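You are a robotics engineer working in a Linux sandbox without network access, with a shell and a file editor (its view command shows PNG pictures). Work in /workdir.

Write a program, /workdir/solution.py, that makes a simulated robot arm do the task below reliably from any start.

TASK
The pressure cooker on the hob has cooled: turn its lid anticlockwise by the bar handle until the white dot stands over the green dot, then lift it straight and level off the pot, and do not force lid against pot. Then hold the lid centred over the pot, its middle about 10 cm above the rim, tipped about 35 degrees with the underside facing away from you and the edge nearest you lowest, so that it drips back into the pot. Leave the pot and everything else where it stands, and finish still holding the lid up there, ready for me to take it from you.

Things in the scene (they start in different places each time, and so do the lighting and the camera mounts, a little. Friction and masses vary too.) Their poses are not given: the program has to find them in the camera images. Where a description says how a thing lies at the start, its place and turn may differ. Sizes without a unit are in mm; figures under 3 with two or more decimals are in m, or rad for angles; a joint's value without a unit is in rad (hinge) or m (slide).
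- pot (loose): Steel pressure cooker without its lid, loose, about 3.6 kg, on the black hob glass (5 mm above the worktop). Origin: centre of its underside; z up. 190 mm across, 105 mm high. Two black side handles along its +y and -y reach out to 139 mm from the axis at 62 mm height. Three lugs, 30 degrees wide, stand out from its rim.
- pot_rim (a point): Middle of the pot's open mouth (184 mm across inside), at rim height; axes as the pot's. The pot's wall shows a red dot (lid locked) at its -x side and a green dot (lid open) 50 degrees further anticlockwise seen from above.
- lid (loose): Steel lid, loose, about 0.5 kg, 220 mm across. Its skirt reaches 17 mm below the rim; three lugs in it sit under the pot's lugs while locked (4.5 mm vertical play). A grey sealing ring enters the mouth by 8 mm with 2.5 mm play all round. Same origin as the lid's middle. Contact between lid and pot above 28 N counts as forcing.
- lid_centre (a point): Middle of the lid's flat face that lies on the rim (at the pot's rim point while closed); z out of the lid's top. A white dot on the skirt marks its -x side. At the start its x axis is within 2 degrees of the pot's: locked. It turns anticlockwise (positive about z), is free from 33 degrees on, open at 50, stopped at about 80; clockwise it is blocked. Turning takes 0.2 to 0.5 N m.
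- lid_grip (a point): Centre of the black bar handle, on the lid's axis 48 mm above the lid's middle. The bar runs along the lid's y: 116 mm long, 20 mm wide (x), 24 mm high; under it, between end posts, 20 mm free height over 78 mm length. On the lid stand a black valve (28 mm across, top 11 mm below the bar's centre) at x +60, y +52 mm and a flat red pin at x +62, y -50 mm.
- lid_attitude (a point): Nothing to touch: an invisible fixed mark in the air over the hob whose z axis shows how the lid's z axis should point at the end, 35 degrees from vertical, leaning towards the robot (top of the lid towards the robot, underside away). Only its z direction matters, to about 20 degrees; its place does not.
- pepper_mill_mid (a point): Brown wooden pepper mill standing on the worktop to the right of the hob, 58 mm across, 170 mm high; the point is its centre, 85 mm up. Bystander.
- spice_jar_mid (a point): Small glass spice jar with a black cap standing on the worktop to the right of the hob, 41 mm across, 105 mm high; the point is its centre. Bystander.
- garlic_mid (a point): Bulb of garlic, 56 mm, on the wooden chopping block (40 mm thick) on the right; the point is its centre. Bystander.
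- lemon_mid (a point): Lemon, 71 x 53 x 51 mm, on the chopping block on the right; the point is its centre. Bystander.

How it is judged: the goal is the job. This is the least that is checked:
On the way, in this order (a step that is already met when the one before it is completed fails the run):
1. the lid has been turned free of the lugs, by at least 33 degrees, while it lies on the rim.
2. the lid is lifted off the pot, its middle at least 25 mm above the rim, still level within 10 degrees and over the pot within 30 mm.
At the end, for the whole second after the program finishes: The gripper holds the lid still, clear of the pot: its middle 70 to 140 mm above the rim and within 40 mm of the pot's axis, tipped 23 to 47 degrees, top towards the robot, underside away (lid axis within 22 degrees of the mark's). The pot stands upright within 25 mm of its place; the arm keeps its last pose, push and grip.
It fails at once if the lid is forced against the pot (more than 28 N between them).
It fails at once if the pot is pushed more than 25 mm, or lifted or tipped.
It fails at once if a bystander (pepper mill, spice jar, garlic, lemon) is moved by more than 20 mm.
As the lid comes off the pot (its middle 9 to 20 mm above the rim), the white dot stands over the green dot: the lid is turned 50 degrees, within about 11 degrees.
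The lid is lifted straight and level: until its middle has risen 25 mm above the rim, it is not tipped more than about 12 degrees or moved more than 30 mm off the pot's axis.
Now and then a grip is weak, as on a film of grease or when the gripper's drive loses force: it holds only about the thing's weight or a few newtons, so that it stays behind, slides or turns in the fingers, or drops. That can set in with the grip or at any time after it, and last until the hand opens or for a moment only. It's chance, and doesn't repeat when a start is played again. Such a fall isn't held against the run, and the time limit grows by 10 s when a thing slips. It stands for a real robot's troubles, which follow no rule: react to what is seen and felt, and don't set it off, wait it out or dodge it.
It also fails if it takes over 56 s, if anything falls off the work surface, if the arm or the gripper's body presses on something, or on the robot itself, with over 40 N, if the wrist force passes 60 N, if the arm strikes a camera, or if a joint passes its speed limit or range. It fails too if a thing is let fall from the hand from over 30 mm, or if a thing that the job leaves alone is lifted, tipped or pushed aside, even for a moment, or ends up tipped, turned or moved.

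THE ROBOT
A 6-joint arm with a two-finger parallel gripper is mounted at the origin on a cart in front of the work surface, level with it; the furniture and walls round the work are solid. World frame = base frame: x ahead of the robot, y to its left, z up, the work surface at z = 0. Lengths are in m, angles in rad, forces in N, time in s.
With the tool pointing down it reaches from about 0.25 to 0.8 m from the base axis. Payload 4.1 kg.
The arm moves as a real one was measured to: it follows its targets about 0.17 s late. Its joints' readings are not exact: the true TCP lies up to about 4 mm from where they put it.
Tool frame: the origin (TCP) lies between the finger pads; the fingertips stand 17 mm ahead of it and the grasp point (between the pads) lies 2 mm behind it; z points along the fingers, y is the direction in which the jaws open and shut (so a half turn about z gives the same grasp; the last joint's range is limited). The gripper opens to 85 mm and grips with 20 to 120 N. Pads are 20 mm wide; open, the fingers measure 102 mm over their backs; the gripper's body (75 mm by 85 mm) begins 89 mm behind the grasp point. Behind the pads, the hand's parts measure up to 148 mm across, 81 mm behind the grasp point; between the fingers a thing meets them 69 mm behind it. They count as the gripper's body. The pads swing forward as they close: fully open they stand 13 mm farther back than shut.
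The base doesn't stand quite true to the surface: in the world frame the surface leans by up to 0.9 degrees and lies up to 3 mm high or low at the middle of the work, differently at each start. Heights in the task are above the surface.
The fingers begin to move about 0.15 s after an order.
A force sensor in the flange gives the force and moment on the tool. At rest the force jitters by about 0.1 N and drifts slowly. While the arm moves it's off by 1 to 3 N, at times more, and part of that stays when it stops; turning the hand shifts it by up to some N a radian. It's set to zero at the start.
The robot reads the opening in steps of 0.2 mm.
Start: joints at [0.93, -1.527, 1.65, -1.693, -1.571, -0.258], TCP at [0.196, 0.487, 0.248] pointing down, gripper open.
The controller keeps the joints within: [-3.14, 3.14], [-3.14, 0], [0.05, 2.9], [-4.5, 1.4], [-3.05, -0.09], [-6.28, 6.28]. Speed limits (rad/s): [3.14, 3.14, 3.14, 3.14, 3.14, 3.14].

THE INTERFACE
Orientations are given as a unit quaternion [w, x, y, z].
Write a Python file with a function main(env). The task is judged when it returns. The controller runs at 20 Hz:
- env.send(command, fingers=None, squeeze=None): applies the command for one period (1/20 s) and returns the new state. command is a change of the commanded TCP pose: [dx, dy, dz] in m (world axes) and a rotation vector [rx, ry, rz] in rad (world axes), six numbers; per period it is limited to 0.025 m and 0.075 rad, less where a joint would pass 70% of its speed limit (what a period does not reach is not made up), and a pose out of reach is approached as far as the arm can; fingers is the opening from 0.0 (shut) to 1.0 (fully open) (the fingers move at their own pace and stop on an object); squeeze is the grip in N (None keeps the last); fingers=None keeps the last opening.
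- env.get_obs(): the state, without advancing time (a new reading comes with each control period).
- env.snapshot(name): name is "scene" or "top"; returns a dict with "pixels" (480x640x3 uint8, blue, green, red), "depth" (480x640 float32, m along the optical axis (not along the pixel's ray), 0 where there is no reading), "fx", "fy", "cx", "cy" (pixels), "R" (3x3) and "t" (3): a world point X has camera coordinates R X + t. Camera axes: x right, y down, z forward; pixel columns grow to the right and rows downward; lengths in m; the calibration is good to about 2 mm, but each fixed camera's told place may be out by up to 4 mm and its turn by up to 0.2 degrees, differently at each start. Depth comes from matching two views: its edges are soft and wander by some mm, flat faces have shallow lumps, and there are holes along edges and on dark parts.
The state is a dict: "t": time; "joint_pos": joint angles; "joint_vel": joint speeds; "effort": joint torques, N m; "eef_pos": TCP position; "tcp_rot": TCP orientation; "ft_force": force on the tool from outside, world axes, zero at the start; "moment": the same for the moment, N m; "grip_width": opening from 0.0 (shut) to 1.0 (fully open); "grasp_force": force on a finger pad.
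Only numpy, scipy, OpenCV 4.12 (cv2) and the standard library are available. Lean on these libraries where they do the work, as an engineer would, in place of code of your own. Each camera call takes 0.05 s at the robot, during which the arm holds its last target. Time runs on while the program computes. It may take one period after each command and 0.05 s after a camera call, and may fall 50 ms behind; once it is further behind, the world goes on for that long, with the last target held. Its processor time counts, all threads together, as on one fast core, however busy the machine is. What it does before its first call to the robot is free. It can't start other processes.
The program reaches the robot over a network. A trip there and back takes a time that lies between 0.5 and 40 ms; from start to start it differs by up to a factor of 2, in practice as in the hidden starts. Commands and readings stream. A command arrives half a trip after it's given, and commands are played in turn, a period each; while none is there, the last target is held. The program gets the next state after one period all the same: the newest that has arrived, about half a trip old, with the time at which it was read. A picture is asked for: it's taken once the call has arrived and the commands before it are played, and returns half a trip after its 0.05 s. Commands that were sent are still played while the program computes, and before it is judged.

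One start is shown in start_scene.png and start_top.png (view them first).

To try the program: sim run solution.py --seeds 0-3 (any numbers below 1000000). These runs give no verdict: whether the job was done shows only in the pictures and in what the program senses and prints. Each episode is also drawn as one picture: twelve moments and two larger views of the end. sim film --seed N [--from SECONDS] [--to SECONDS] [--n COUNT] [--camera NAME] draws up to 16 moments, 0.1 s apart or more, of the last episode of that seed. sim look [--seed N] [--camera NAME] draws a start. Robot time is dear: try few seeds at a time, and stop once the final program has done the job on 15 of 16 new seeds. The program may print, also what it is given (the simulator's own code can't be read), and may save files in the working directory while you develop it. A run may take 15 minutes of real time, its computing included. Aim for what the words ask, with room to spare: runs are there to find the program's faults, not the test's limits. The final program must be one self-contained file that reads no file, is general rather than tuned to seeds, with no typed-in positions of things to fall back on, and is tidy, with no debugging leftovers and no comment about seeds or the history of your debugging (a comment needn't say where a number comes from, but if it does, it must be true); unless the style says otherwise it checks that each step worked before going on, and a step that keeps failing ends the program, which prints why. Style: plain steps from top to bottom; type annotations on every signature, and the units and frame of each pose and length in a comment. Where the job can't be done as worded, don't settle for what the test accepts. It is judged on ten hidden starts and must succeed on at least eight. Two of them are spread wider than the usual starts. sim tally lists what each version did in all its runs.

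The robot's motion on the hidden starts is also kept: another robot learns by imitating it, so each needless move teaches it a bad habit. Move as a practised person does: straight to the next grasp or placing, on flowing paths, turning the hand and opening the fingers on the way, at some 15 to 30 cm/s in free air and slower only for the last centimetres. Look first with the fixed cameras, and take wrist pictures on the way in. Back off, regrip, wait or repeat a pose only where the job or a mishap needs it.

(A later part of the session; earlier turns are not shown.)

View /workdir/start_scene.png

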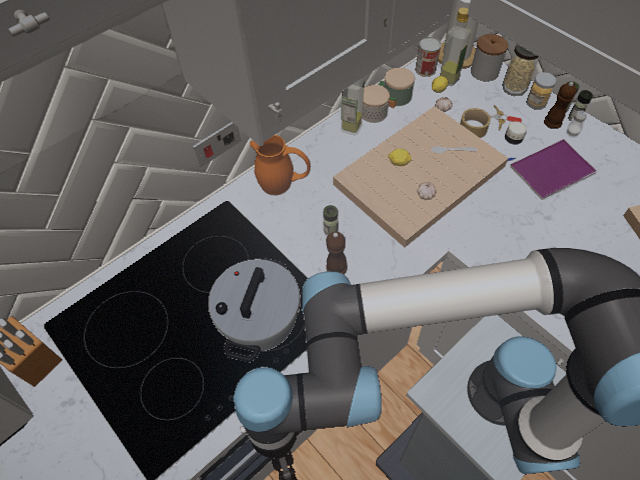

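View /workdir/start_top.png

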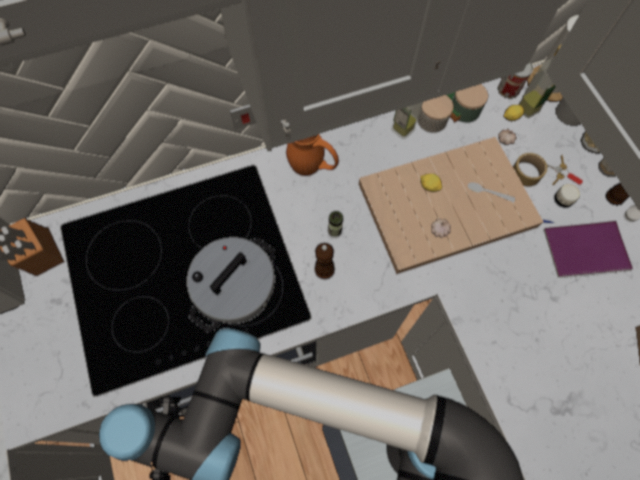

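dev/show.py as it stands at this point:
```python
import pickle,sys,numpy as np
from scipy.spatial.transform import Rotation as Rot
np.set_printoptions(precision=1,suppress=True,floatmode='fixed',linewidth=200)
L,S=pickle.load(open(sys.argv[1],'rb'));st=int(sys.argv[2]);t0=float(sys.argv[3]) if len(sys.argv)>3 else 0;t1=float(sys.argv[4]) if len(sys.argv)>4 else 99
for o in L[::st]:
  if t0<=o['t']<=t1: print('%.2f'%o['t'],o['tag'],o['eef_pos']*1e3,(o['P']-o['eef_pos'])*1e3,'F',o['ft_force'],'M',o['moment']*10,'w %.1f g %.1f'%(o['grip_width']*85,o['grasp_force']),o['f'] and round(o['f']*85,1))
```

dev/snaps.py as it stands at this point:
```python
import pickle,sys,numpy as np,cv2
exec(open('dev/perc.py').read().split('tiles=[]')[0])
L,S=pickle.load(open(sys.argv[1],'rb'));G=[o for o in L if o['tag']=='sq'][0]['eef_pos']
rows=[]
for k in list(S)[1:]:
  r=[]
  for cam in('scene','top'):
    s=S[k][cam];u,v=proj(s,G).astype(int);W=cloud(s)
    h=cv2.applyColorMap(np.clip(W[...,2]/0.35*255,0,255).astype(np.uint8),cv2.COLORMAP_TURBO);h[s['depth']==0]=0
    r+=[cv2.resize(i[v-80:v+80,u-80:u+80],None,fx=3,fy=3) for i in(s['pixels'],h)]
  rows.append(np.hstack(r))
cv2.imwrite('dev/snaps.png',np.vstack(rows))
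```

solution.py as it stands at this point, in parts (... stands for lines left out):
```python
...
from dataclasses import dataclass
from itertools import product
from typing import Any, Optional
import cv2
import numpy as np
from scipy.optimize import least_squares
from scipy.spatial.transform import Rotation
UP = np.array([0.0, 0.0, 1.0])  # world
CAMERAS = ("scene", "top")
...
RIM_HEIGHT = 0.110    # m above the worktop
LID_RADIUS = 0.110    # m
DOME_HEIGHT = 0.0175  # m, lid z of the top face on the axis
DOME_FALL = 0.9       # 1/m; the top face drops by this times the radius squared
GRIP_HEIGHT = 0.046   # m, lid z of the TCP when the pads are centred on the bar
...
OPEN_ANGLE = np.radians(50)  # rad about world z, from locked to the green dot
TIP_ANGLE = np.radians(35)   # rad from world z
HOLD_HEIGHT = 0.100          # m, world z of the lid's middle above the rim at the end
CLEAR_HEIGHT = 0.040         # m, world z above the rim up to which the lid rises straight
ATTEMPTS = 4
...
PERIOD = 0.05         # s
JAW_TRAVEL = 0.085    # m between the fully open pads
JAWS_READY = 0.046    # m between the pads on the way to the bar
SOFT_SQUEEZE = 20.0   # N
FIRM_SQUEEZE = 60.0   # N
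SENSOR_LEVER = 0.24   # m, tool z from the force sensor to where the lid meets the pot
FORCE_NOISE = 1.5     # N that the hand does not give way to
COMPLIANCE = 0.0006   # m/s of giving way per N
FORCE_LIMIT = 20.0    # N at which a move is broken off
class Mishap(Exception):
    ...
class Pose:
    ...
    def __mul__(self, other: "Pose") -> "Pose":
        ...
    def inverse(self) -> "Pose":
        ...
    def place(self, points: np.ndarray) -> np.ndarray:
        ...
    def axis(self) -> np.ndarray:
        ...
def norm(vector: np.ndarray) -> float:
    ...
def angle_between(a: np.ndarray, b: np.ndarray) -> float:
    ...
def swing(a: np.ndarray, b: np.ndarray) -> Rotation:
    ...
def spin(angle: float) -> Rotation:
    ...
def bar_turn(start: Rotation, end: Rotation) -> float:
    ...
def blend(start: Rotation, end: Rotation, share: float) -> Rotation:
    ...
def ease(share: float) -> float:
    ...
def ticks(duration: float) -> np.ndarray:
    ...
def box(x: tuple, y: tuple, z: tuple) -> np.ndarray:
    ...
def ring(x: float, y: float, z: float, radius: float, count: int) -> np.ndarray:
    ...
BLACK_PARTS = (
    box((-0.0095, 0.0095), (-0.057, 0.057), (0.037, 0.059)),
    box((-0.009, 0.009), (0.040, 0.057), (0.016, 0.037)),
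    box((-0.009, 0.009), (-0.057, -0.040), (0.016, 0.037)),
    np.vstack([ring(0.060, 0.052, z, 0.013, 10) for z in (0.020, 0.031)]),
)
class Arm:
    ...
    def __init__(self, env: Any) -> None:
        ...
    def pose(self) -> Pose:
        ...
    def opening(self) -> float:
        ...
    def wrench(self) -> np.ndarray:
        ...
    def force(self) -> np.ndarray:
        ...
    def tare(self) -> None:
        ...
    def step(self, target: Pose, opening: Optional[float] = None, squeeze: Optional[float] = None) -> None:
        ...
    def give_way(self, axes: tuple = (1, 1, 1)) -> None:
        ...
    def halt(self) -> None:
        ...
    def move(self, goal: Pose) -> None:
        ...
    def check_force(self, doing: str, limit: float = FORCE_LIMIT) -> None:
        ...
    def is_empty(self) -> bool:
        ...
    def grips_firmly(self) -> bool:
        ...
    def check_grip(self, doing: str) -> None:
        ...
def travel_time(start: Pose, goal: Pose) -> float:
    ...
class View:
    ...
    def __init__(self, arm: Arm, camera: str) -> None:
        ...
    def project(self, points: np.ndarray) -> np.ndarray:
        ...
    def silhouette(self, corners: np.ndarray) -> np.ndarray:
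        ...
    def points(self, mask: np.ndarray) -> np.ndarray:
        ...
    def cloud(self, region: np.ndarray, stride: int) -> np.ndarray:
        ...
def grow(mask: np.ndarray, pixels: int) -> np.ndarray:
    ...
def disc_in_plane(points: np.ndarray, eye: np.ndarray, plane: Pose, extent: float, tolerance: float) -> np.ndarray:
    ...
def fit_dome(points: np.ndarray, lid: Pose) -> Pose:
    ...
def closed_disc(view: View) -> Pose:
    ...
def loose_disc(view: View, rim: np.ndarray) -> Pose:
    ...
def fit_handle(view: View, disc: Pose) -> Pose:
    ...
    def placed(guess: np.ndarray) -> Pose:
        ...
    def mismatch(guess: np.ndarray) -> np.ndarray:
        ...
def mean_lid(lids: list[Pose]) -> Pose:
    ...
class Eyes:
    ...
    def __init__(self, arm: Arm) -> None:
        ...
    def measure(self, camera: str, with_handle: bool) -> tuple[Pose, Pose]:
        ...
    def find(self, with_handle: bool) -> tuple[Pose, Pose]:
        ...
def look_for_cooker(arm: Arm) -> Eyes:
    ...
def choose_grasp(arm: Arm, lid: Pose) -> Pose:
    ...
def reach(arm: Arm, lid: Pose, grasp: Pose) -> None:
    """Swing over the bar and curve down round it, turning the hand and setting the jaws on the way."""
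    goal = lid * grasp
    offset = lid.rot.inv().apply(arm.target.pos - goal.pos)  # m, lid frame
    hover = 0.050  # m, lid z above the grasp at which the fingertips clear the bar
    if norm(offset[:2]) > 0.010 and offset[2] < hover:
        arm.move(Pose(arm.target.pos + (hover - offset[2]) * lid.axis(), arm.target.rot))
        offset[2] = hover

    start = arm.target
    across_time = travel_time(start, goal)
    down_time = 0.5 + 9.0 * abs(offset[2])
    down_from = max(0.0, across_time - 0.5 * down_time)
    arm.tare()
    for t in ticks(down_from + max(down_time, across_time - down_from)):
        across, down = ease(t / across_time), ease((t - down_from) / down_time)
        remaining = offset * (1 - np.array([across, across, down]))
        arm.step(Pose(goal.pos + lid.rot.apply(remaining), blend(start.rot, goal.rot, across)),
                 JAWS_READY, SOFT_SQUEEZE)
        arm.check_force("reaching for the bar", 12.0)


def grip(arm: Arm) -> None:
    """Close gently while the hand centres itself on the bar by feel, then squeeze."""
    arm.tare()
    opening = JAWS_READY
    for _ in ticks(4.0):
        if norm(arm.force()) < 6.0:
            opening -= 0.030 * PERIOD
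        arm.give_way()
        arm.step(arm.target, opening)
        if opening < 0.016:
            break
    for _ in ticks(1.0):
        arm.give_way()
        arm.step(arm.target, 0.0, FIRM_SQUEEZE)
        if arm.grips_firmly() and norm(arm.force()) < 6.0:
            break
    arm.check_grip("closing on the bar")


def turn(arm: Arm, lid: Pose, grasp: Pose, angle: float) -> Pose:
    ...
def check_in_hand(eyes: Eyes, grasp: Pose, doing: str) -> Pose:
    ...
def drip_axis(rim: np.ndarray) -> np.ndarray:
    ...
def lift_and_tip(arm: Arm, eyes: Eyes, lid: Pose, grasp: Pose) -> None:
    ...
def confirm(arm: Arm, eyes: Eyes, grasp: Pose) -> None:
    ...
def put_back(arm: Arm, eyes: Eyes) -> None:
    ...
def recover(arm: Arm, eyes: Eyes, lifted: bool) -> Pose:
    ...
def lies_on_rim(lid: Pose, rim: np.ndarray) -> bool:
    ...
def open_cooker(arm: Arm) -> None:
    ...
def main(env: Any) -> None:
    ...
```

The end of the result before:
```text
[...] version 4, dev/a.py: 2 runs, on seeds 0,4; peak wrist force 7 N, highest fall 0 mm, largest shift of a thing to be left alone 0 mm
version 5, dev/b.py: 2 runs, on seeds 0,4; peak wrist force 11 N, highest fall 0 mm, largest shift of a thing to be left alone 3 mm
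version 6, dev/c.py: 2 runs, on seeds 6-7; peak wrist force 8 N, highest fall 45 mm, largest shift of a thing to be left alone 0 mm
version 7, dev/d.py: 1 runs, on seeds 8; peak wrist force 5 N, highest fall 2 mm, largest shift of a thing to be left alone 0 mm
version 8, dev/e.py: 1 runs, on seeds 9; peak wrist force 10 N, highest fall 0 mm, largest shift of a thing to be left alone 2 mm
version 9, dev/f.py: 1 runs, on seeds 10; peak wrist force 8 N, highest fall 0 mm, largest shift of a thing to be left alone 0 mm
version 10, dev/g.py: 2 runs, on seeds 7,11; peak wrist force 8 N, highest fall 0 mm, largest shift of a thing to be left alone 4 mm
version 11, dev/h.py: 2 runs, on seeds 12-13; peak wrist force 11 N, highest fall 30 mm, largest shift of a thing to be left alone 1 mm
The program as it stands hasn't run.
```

```bash
cd /workdir; cat > dev/pot.py <<'E'
import pickle,sys,glob,numpy as np,cv2
exec(open('dev/perc.py').read().split('tiles=[]')[0])
T=[]
for f in sys.argv[1:]:
  L,S=pickle.load(open(f,'rb'));G=[o for o in L if o['tag']=='turn'][0]['eef_pos']
  ks=[k for k in S if 'scene' in k];g=np.arange(-.16,.16,.0007);X,Y=np.meshgrid(g,-g)
  ims=[]
  for k in(ks[0],ks[-1]):
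    q=proj(S[k],np.stack([X+G[0],Y+G[1],X*0+.07],-1)).astype(np.float32)
    ims.append((np.clip(cv2.remap(S[k]['pixels'],q[...,0],q[...,1],cv2.INTER_CUBIC).max(2)/110.,0,1)**.7*255).astype(np.uint8))
  im=np.dstack([ims[1],ims[1],ims[0]]);cv2.putText(im,f[5:],(5,15),0,.5,(0,255,255));T.append(im)
while len(T)%4:T.append(T[0]*0)
cv2.imwrite('dev/pot.png',np.vstack([np.hstack(T[i:i+4]) for i in range(0,len(T),4)]))
E
python3 dev/pot.py data/run_{0,1,2,3,4,5,8,9,13,15,16,18}_*; python3 dev/show.py data/run_16_4711.pkl 1 4.3 8.2 | cut -c1-160
```

View /workdir/dev/pot.png

```text
4.32 grip [494.3 280.2 156.5] [-0.4  0.2 -0.4] F [ 4.6 -3.1  3.3] M [ -8.4 -14.9  -0.3] w 28.1 g 2.8 28.0
4.37 grip [494.3 280.2 156.5] [-0.3  0.1 -0.3] F [ 4.1 -2.6  3.3] M [ -7.4 -13.4  -0.3] w 28.1 g 2.5 28.0
4.42 grip [494.3 280.2 156.5] [-0.2  0.1 -0.3] F [ 3.6 -2.2  3.1] M [ -6.4 -11.8  -0.1] w 28.1 g 2.2 28.0
4.47 grip [494.4 280.2 156.5] [-0.2  0.0 -0.2] F [ 3.0 -1.8  2.9] M [ -5.3 -10.2  -0.2] w 28.0 g 1.8 28.0
4.52 grip [494.5 280.1 156.5] [-0.2  0.0 -0.2] F [ 2.7 -1.6  2.5] M [-4.1 -8.5 -0.1] w 28.0 g 1.5 26.5
4.57 grip [494.5 280.1 156.5] [-0.1  0.0 -0.2] F [ 2.3 -1.3  2.3] M [-3.3 -7.3 -0.4] w 28.0 g 1.3 25.0
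4.62 grip [494.6 280.1 156.5] [-0.1  0.0 -0.1] F [ 1.7 -1.0  2.1] M [-2.8 -6.2 -0.3] w 28.0 g 1.1 23.5
4.67 grip [494.9 279.9 156.6] [-0.4  0.2 -0.2] F [ 5.8 -1.7  0.3] M [ -5.2 -17.0  -0.2] w 26.7 g 2.9 22.0
4.72 grip [495.2 279.7 156.7] [-0.5  0.3 -0.4] F [ 5.7 -2.4  1.3] M [ -7.1 -16.1  -0.4] w 25.2 g 2.9 22.0
4.77 grip [495.3 279.7 156.8] [-0.5  0.3 -0.4] F [ 4.5 -2.2  2.0] M [ -7.1 -13.9  -0.3] w 23.7 g 2.5 22.0
4.82 grip [495.4 279.6 156.8] [-0.5  0.3 -0.4] F [ 4.9 -2.4  2.4] M [ -7.6 -14.5  -0.3] w 22.0 g 2.7 22.0
4.87 grip [495.4 279.6 156.8] [-0.3  0.2 -0.4] F [ 4.6 -2.4  2.6] M [ -8.0 -14.4  -0.3] w 22.0 g 2.7 22.0
4.92 grip [495.5 279.6 156.8] [-0.3  0.1 -0.3] F [ 4.0 -2.1  2.5] M [ -7.3 -12.4  -0.4] w 22.0 g 2.3 22.0
4.97 grip [495.5 279.6 156.8] [-0.2  0.1 -0.3] F [ 3.7 -1.8  2.6] M [ -6.5 -10.4  -0.2] w 22.0 g 2.0 22.0
5.02 grip [495.6 279.5 156.8] [-0.2  0.1 -0.3] F [ 2.8 -1.9  2.5] M [-5.5 -8.6 -0.3] w 22.0 g 1.6 20.5
5.07 grip [495.7 279.5 156.8] [-0.1  0.0 -0.2] F [ 2.4 -1.1  2.6] M [-4.5 -7.2 -0.1] w 22.0 g 1.4 19.0
5.12 grip [495.7 279.5 156.9] [-0.1  0.0 -0.2] F [ 1.6 -1.0  2.5] M [-3.5 -5.9 -0.2] w 22.0 g 1.1 17.5
5.17 grip [496.1 279.3 156.9] [-0.4  0.2 -0.3] F [ 5.8 -2.2  0.5] M [ -5.7 -17.3  -0.3] w 20.5 g 2.9 16.0
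5.22 grip [496.3 279.2 157.0] [-0.5  0.2 -0.3] F [ 5.1 -2.8  1.6] M [ -7.1 -16.2  -0.5] w 19.3 g 11.7 0.0
5.27 grip [496.3 279.2 157.1] [-0.3  0.2 -0.4] F [ 4.2 -2.5  3.5] M [ -7.3 -12.1  -0.5] w 18.1 g 31.4 0.0
5.32 grip [496.4 279.2 157.3] [-0.3  0.1 -0.5] F [ 1.9 -2.6  5.4] M [-7.8 -7.0 -0.5] w 17.0 g 50.8 0.0
5.37 grip [496.4 279.2 157.3] [-0.3  0.0 -0.5] F [ 1.1 -2.3  6.4] M [-6.9 -4.8 -0.5] w 16.5 g 59.8 0.0
5.42 grip [496.5 279.2 157.3] [-0.3 -0.0 -0.3] F [ 0.8 -1.8  5.7] M [-5.4 -3.9 -0.7] w 16.5 g 59.7 0.0
5.47 turn [496.5 279.1 157.3] [-0.3 -0.0 -0.2] F [ 0.5 -1.4  4.6] M [-3.9 -3.7 -0.6] w 16.5 g 59.6 None
5.52 turn [496.5 279.1 157.4] [-0.2 -0.1 -0.2] F [ 1.0 -0.7  3.7] M [-2.1 -4.4 -0.5] w 16.5 g 59.5 None
5.57 turn [496.5 279.1 157.4] [-0.2 -0.0 -0.1] F [ 1.0 -0.4  2.3] M [-1.1 -5.2 -1.0] w 16.5 g 59.4 None
5.62 turn [496.5 279.1 157.4] [-0.2 -0.0 -0.1] F [ 1.2 -0.5  2.0] M [-1.8 -4.7 -1.2] w 16.5 g 59.4 None
5.67 turn [496.5 279.0 157.4] [-0.2  0.0 -0.1] F [ 0.7 -0.8  1.8] M [-2.5 -4.1 -1.3] w 16.5 g 59.3 None
5.72 turn [496.5 279.0 157.4] [-0.2  0.1 -0.1] F [ 0.8 -1.5  1.2] M [-2.7 -3.9 -1.1] w 16.5 g 59.3 None
5.77 turn [496.5 278.9 157.4] [-0.2  0.1 -0.1] F [ 1.0 -1.8  1.3] M [-2.4 -3.9 -1.2] w 16.5 g 59.3 None
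5.82 turn [496.6 278.9 157.4] [-0.2  0.1 -0.1] F [ 0.9 -1.8  0.9] M [-2.4 -3.7 -1.3] w 16.5 g 59.3 None
5.87 turn [496.6 278.9 157.4] [-0.2  0.1 -0.1] F [ 1.5 -1.6  1.5] M [-2.1 -3.2 -1.4] w 16.5 g 59.3 None
5.92 turn [496.6 278.9 157.4] [-0.2  0.1 -0.1] F [ 1.4 -0.5  1.1] M [-1.7 -3.4 -1.2] w 16.5 g 59.3 None
5.97 turn [496.6 278.9 157.4] [-0.2  0.1 -0.1] F [ 1.5 -0.8  0.6] M [-1.9 -4.5 -0.9] w 16.5 g 59.3 None
6.02 turn [496.6 278.9 157.4] [-0.2  0.1 -0.1] F [ 1.1 -0.7  0.5] M [-1.7 -4.0 -1.1] w 16.5 g 59.3 None
6.07 turn [496.6 278.9 157.4] [-0.2  0.1 -0.1] F [ 1.8 -1.5  1.5] M [-3.8 -4.8 -1.2] w 16.5 g 59.3 None
6.12 turn [496.7 278.8 157.4] [-0.2  0.2 -0.1] F [ 1.5 -1.5  1.3] M [-4.0 -5.2 -1.0] w 16.5 g 59.3 None
6.17 turn [496.7 278.8 157.4] [-0.2  0.1 -0.1] F [ 2.6 -1.2  0.6] M [-2.9 -6.2 -1.0] w 16.5 g 59.2 None
6.22 turn [496.7 278.8 157.4] [-0.2  0.1 -0.1] F [ 2.9 -0.7  0.8] M [-2.2 -6.5 -1.0] w 16.5 g 59.2 None
6.27 turn [496.7 278.8 157.4] [-0.1  0.1 -0.1] F [ 2.0 -0.4  0.9] M [-0.8 -4.4 -0.9] w 16.5 g 59.3 None
6.32 turn [496.7 278.8 157.4] [-0.2  0.1 -0.1] F [ 3.4 -1.0 -0.5] M [-2.4 -7.3 -1.5] w 16.5 g 59.2 None
6.37 turn [496.8 278.8 157.4] [-0.2  0.1 -0.1] F [ 3.9 -1.3  0.5] M [-2.7 -8.4 -1.4] w 16.5 g 59.2 None
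6.42 turn [496.9 278.8 157.4] [-0.2  0.1 -0.1] F [ 3.8  0.4 -0.3] M [-1.5 -6.5 -1.3] w 16.5 g 59.2 None
6.47 turn [496.9 278.8 157.4] [-0.1  0.1 -0.1] F [ 3.0  0.6 -0.5] M [-0.0 -5.9 -1.4] w 16.5 g 59.3 None
6.52 turn [496.8 278.8 157.4] [-0.1  0.0 -0.2] F [2.1 0.5 1.6] M [-0.7 -1.5 -1.0] w 16.5 g 59.4 None
6.57 turn [496.9 278.8 157.4] [-0.1  0.0 -0.1] F [2.7 0.1 1.2] M [-0.6 -4.1 -1.4] w 16.5 g 59.3 None
6.62 turn [497.0 278.8 157.4] [-0.2  0.0 -0.2] F [3.8 1.7 1.2] M [-0.6 -6.2 -1.7] w 16.5 g 59.3 None
6.67 turn [497.0 278.8 157.4] [-0.2  0.1 -0.2] F [3.6 0.6 0.9] M [-0.3 -5.5 -1.3] w 16.5 g 59.3 None
6.72 turn [497.0 278.8 157.4] [-0.2  0.0 -0.2] F [4.1 0.7 0.2] M [-0.0 -3.7 -1.3] w 16.5 g 59.3 None
6.77 turn [497.0 278.8 157.4] [-0.1  0.0 -0.1] F [2.7 1.0 1.5] M [-0.2 -1.7 -1.1] w 16.5 g 59.4 None
6.82 turn [497.0 278.8 157.4] [-0.1  0.0 -0.2] F [2.7 2.6 1.1] M [ 0.3 -0.7 -1.4] w 16.5 g 59.4 None
6.87 turn [497.0 278.9 157.4] [-0.1 -0.0 -0.2] F [2.4 1.3 1.9] M [-0.2  0.3 -1.0] w 16.5 g 59.4 None
6.92 turn [497.0 278.9 157.4] [-0.1 -0.0 -0.2] F [3.1 1.0 2.8] M [-0.7  1.1 -1.1] w 16.5 g 59.4 None
6.97 turn [496.9 278.8 157.4] [-0.1  0.0 -0.1] F [2.5 0.7 2.6] M [-0.9  1.8 -0.9] w 16.5 g 59.4 None
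7.02 lift_and_tip [496.9 278.8 157.4] [-0.1  0.0 -0.1] F [1.1 0.7 2.8] M [-1.3  2.3 -1.0] w 16.5 g 59.4 None
7.07 lift_and_tip [496.9 278.8 157.4] [-0.1  0.0 -0.0] F [1.4 1.1 2.5] M [-1.3  2.5 -0.9] w 16.5 g 59.4 None
7.12 lift_and_tip [496.9 278.8 157.4] [-0.0  0.0  0.2] F [1.8 0.9 2.2] M [-1.2  2.3 -1.0] w 16.5 g 59.4 None
7.17 lift_and_tip [496.9 278.8 157.4] [-0.0  0.0  0.5] F [1.5 0.9 1.1] M [-0.9  1.7 -0.7] w 16.5 g 59.3 None
7.22 lift_and_tip [496.8 278.8 157.5] [0.0 0.0 1.0] F [ 1.6  1.1 -0.2] M [-0.3  0.4 -0.9] w 16.5 g 59.2 None
7.27 lift_and_tip [496.8 278.8 157.6] [0.1 0.0 1.7] F [ 1.8  1.1 -1.6] M [-1.0  0.6 -0.5] w 16.5 g 59.0 None
7.32 lift_and_tip [496.7 278.7 157.9] [0.2 0.1 2.5] F [ 1.4  0.1 -3.1] M [-1.0 -0.6 -0.4] w 16.5 g 58.9 None
7.37 lift_and_tip [496.7 278.7 158.4] [0.2 0.1 3.4] F [ 2.2  0.2 -4.7] M [-0.8 -1.8 -0.3] w 16.5 g 58.9 None
7.42 lift_and_tip [496.7 278.7 159.1] [0.2 0.1 4.3] F [ 2.0 -0.4 -4.1] M [-0.7 -1.8 -0.4] w 16.5 g 58.9 None
7.47 lift_and_tip [496.7 278.7 160.2] [0.2 0.1 5.2] F [ 2.0 -0.4 -4.2] M [-0.9 -1.6  0.1] w 16.5 g 58.9 None
7.52 lift_and_tip [496.6 278.7 161.5] [0.2 0.1 6.1] F [ 1.7 -0.2 -4.6] M [-0.7 -1.5 -0.0] w 16.5 g 58.9 None
7.57 lift_and_tip [496.6 278.7 163.1] [0.2 0.1 7.1] F [ 1.8 -0.2 -4.4] M [-0.4 -1.2 -0.3] w 16.5 g 58.9 None
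7.62 lift_and_tip [496.6 278.7 165.0] [0.2 0.1 8.0] F [ 1.9  0.1 -4.7] M [-0.5 -0.9 -0.1] w 16.5 g 58.9 None
7.67 lift_and_tip [496.6 278.7 167.1] [0.2 0.1 8.9] F [ 1.9  1.1 -4.6] M [-0.1 -0.1 -0.5] w 16.5 g 58.9 None
7.72 lift_and_tip [496.6 278.8 169.6] [0.2 0.1 9.8] F [ 1.7  0.8 -4.3] M [-0.4  0.1 -0.1] w 16.5 g 58.9 None
7.77 lift_and_tip [496.6 278.7 172.3] [ 0.2  0.1 10.6] F [ 1.8 -1.0 -4.2] M [-0.2  0.0 -0.2] w 16.5 g 58.9 None
7.82 lift_and_tip [496.6 278.8 175.3] [ 0.2  0.1 11.4] F [ 2.0  0.2 -4.4] M [-0.2 -0.1 -0.1] w 16.5 g 58.9 None
7.87 lift_and_tip [496.6 278.8 178.6] [ 0.2  0.1 12.0] F [ 1.4  0.1 -4.9] M [-0.1 -0.0 -0.2] w 16.5 g 58.9 None
7.92 lift_and_tip [496.6 278.7 182.0] [ 0.2  0.1 12.7] F [ 1.3 -0.0 -5.2] M [-0.2  0.1 -0.1] w 16.5 g 58.9 None
7.97 lift_and_tip [496.7 278.8 185.7] [ 0.2  0.1 13.1] F [ 1.7  0.9 -4.4] M [-0.2  0.0 -0.3] w 16.5 g 58.9 None
8.07 lift_and_tip [496.8 278.8 193.4] [0.1 0.0 9.7] F [ 1.6 -0.2 -4.1] M [-0.2 -0.3 -0.2] w 16.5 g 58.9 None
8.12 lift_and_tip [496.7 278.8 196.1] [ 0.1  0.1 11.2] F [ 2.1 -0.5 -4.7] M [-0.2  0.0 -0.1] w 16.5 g 58.9 None
8.18 lift_and_tip [496.6 278.7 199.1] [-0.0  0.0 12.5] F [ 3.0 -0.3 -4.6] M [-0.2  0.2 -0.2] w 16.5 g 58.9 None
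```

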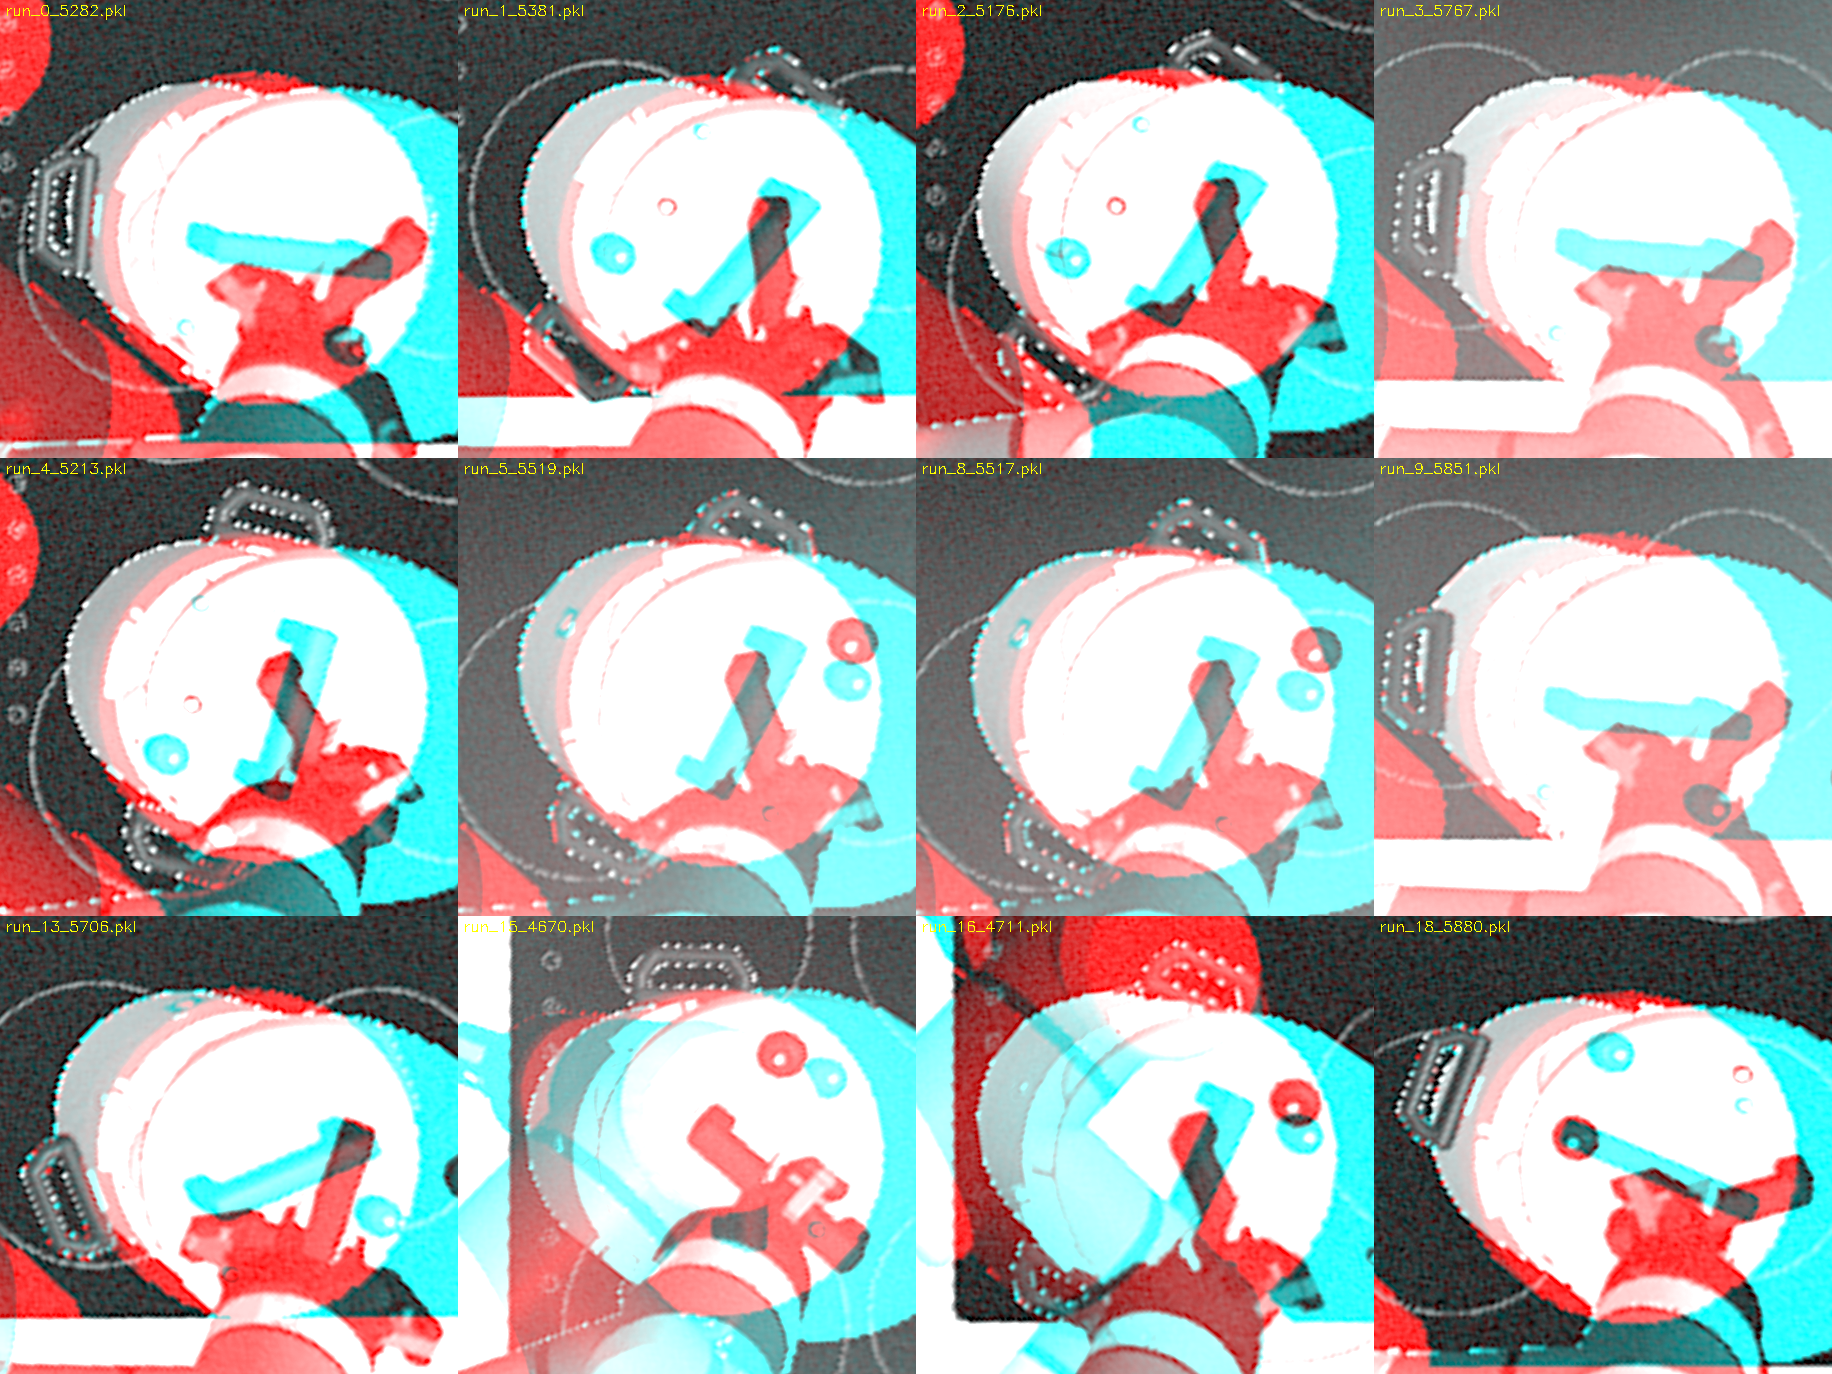

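```bash
cd /workdir; python3 - <<'E'
s=open('solution.py').read()
a=s.index('    arm.tare()\n    opening = JAWS_READY');b=s.index('    for _ in ticks(1.0):\n        arm.give_way()')
s=s[:a]+'''    arm.tare()
    jaw_axis = arm.target.rot.apply([0.0, 1.0, 0.0])  # world
    opening = JAWS_READY
    for _ in ticks(4.0):
        # While only one pad touches, the jaws slow down and the hand steps back from that pad.
        push = arm.force() @ jaw_axis  # N
        touch = np.clip((abs(push) - 0.5) / 2.0, 0.0, 1.0) if arm.opening() > 0.021 else 0.0
        arm.shift = arm.shift + np.sign(push) * touch * 0.012 * PERIOD * jaw_axis
        opening -= (0.028 - 0.020 * touch) * PERIOD
        arm.give_way()
        arm.step(arm.target, opening)
        arm.check_force("closing on the bar")
        if opening < 0.016:
            break
'''+s[b:]
open('solution.py','w').write(s)
E
python3 dev/mk.py log; python3 dev/mk.py g "
_lk=look_for_cooker
def look_for_cooker(arm):
    arm.move(Pose(arm.target.pos+[.17,-.02,0.03],arm.target.rot))
    for _ in range(6):arm.step(arm.target)
    return _lk(arm)
"
sim run dev/log.py --seeds 4,11 | grep -v drawn; sim run dev/g.py --seeds 7; sim tally | tail -3; python3 dev/show.py $(ls -t data/run_*_47* | head -1) 1 3.2 4.8 | cut -c1-160
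```

```text
seed 4: ran (10.71 s, 0.1 s of it while the program computed)
  peaks (forces smoothed over 0.04 s; joint_speed as a share of its limit): {'wrist_N': 8.74, 'joint_speed': 0.35}
  printed:
       lid [576. 324. 110.] -28.0 [-0.7  1.5  0. ]
       coming off the pot [-4.2  0.6 -1.2] 2.5
       being tipped [-2.3 -3.2  2.3] 1.1
    Holding the lid 100 mm above the rim and 5 mm off the pot's axis, tipped 35 degrees.
       data/run_19_5533.pkl {'reach': 2.5, 'grip': 7.2, 'turn': 5.0, 'lift_and_tip': 7.0}
seed 11: ran (10.44 s, 0.08 s of it while the program computed)
  peaks (forces smoothed over 0.04 s; joint_speed as a share of its limit): {'wrist_N': 7.83, 'joint_speed': 0.32}
  printed:
       lid [494. 280. 109.] -25.0 [-0.6 -1.   0. ]
       coming off the pot [-5.1  6.2 -1.6] 0.4
       being tipped [-0.8  3.4  1.6] 0.7
    Holding the lid 100 mm above the rim and 4 mm off the pot's axis, tipped 35 degrees.
       data/run_20_4736.pkl {'reach': 2.9, 'grip': 6.2, 'turn': 7.2, 'lift_and_tip': 6.1}
2 run
seed 7: ran (13.56 s, 0.08 s of it while the program computed)
  peaks (forces smoothed over 0.04 s; joint_speed as a share of its limit): {'wrist_N': 5.22, 'joint_speed': 0.34}
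  printed:
    scene camera: no lid in sight
    top camera: no lid in sight
    Looking again: neither camera finds the lid
       lid [492. 414. 111.] -0.0 [-0.4  0.2  0. ]
       coming off the pot [-4.9  1.5 -4.1] 2.5
       being tipped [ 0.1 -1.3 -2.8] 2.3
    Holding the lid 97 mm above the rim and 2 mm off the pot's axis, tipped 35 degrees.
       data/run_21_4671.pkl {'move': 2.8, 'look_for_cooker': 1.0, 'reach': 3.2, 'grip': 4.2, 'turn': 4.7, 'lift_and_tip': 7.5}
seed 7 drawn, picture: /workdir/pics/film_29_7.png
1 run
version 12, dev/log.py: 2 runs, on seeds 4,11; peak wrist force 9 N, highest fall 0 mm, largest shift of a thing to be left alone 1 mm
version 13, dev/g.py: 1 runs, on seeds 7; peak wrist force 5 N, highest fall 0 mm, largest shift of a thing to be left alone 0 mm
The program as it stands hasn't run.
3.23 grip [494.1 280.2 155.4] [ 0.0  0.0 -0.3] F [-0.3 -0.8  0.5] M [ 0.2 -0.1 -0.0] w 45.9 g 0.0 41.8
3.28 grip [494.1 280.2 155.2] [ 0.0  0.0 -0.2] F [-0.1 -0.8  0.2] M [-0.0 -0.1 -0.0] w 44.6 g 0.0 40.4
3.33 grip [494.1 280.2 155.2] [ 0.0  0.0 -0.1] F [-0.1 -0.6  0.2] M [ 0.1 -0.0  0.0] w 43.3 g 0.0 39.0
3.38 grip [494.1 280.2 155.1] [-0.0  0.0 -0.1] F [-0.4 -0.2  0.3] M [ 0.1 -0.0  0.0] w 41.8 g 0.0 37.6
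3.43 grip [494.1 280.2 155.1] [ 0.0  0.0 -0.0] F [-0.0 -0.5  0.5] M [0.1 0.0 0.2] w 40.4 g 0.0 36.2
3.48 grip [494.1 280.2 155.0] [0.0 0.0 0.0] F [-0.2 -0.4  0.5] M [0.0 0.1 0.1] w 39.1 g 0.0 34.8
3.53 grip [494.1 280.2 155.0] [-0.0  0.0  0.0] F [-0.2 -0.4  0.3] M [-0.1  0.2 -0.1] w 37.6 g 0.0 33.4
3.58 grip [494.1 280.2 155.1] [-0.0  0.0 -0.0] F [ 0.2 -0.7  0.5] M [-0.8 -1.4  0.0] w 36.3 g 0.3 32.0
3.63 grip [494.2 280.2 155.1] [-0.0  0.0 -0.1] F [-0.5 -0.4  0.1] M [-0.0  0.3 -0.2] w 34.8 g 0.0 30.7
3.68 grip [494.2 280.2 155.1] [-0.0  0.0 -0.1] F [-0.4 -0.4  0.6] M [-0.1  0.1  0.2] w 33.5 g 0.0 29.3
3.73 grip [494.3 280.1 155.2] [-0.2  0.1 -0.1] F [ 1.7 -1.0  0.8] M [-2.4 -5.2 -0.0] w 32.0 g 0.9 27.9
3.78 grip [494.6 280.0 155.3] [ 0.0 -0.0 -0.3] F [ 5.1 -2.0  0.3] M [ -5.0 -14.4  -0.4] w 30.7 g 2.5 27.4
3.83 grip [495.0 279.8 155.4] [ 0.4 -0.1 -0.3] F [ 5.6 -2.5  0.8] M [ -6.9 -15.8  -0.6] w 29.4 g 2.9 27.0
3.88 grip [495.3 279.6 155.4] [ 0.8 -0.3 -0.4] F [ 4.2 -2.1  2.7] M [ -6.8 -13.3  -0.4] w 28.0 g 2.5 26.6
3.93 grip [495.6 279.5 155.5] [ 1.1 -0.5 -0.4] F [ 2.9 -2.2  3.2] M [ -6.2 -10.1  -0.3] w 27.6 g 1.9 26.2
3.98 grip [496.0 279.4 155.4] [ 1.4 -0.7 -0.3] F [ 1.7 -0.8  3.1] M [-3.2 -5.4 -0.5] w 27.0 g 1.0 25.8
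4.03 grip [496.3 279.2 155.3] [ 1.6 -0.8 -0.2] F [ 0.3 -0.2  1.5] M [-0.6 -1.7 -0.0] w 26.7 g 0.3 25.4
4.08 grip [496.7 279.0 155.2] [ 1.3 -0.6 -0.0] F [-0.8 -0.3  0.6] M [0.1 0.1 0.1] w 26.3 g 0.0 24.2
4.13 grip [497.1 278.8 155.1] [ 0.9 -0.4  0.0] F [-0.7 -0.4  0.5] M [0.0 0.1 0.1] w 25.9 g 0.0 22.8
4.18 grip [497.5 278.6 155.1] [ 0.5 -0.2  0.0] F [-0.6 -0.3  0.5] M [ 0.1 -0.0  0.1] w 25.5 g 0.0 21.4
4.23 grip [497.7 278.5 155.1] [ 0.3 -0.1  0.0] F [-0.2  0.1  0.8] M [-0.1  0.1 -0.1] w 24.3 g 0.0 20.0
4.28 grip [498.0 278.4 155.2] [ 0.0  0.0 -0.0] F [ 1.2 -0.6 -0.3] M [-1.7 -4.7 -0.1] w 22.8 g 0.8 18.6
4.33 grip [498.3 278.2 155.3] [ 0.2 -0.0 -0.1] F [ 4.0 -2.1 -1.2] M [ -4.1 -13.1  -0.2] w 21.5 g 2.3 18.0
4.38 grip [498.7 278.0 155.3] [ 0.5 -0.1 -0.2] F [ 5.1 -2.9 -0.4] M [ -6.3 -15.6  -0.4] w 20.2 g 2.8 17.6
4.43 grip [498.9 277.9 155.4] [ 0.4 -0.1 -0.3] F [ 3.1 -2.0  1.9] M [-6.0 -9.3 -0.9] w 18.9 g 17.9 16.2
4.48 grip [499.0 277.9 155.4] [ 0.3 -0.1 -0.3] F [ 0.7 -1.3  3.9] M [-4.3 -2.7 -0.9] w 18.9 g 20.1 14.8
4.53 grip [499.2 277.8 155.4] [ 0.2 -0.1 -0.3] F [-1.0 -0.5  5.5] M [-2.7  2.2 -0.7] w 18.3 g 31.7 0.0
4.58 turn [499.3 277.9 155.6] [ 0.0 -0.2 -0.3] F [-1.8 -1.0  6.4] M [-1.5  4.5 -0.6] w 17.2 g 50.3 None
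4.63 turn [499.4 277.9 155.6] [-0.1 -0.2 -0.3] F [-1.9 -0.2  6.9] M [-0.2  4.6 -0.4] w 16.7 g 59.8 None
4.68 turn [499.4 277.8 155.6] [-0.2 -0.2 -0.2] F [-1.1  0.2  5.2] M [ 0.8  3.1 -0.6] w 16.7 g 59.6 None
4.73 turn [499.4 277.8 155.7] [-0.2 -0.1 -0.1] F [-0.2  0.0  3.8] M [ 0.9  0.4 -1.0] w 16.7 g 59.5 None
4.78 turn [499.5 277.8 155.7] [-0.2 -0.1 -0.1] F [0.3 0.2 2.5] M [ 0.1 -0.7 -1.1] w 16.7 g 59.4 None
```

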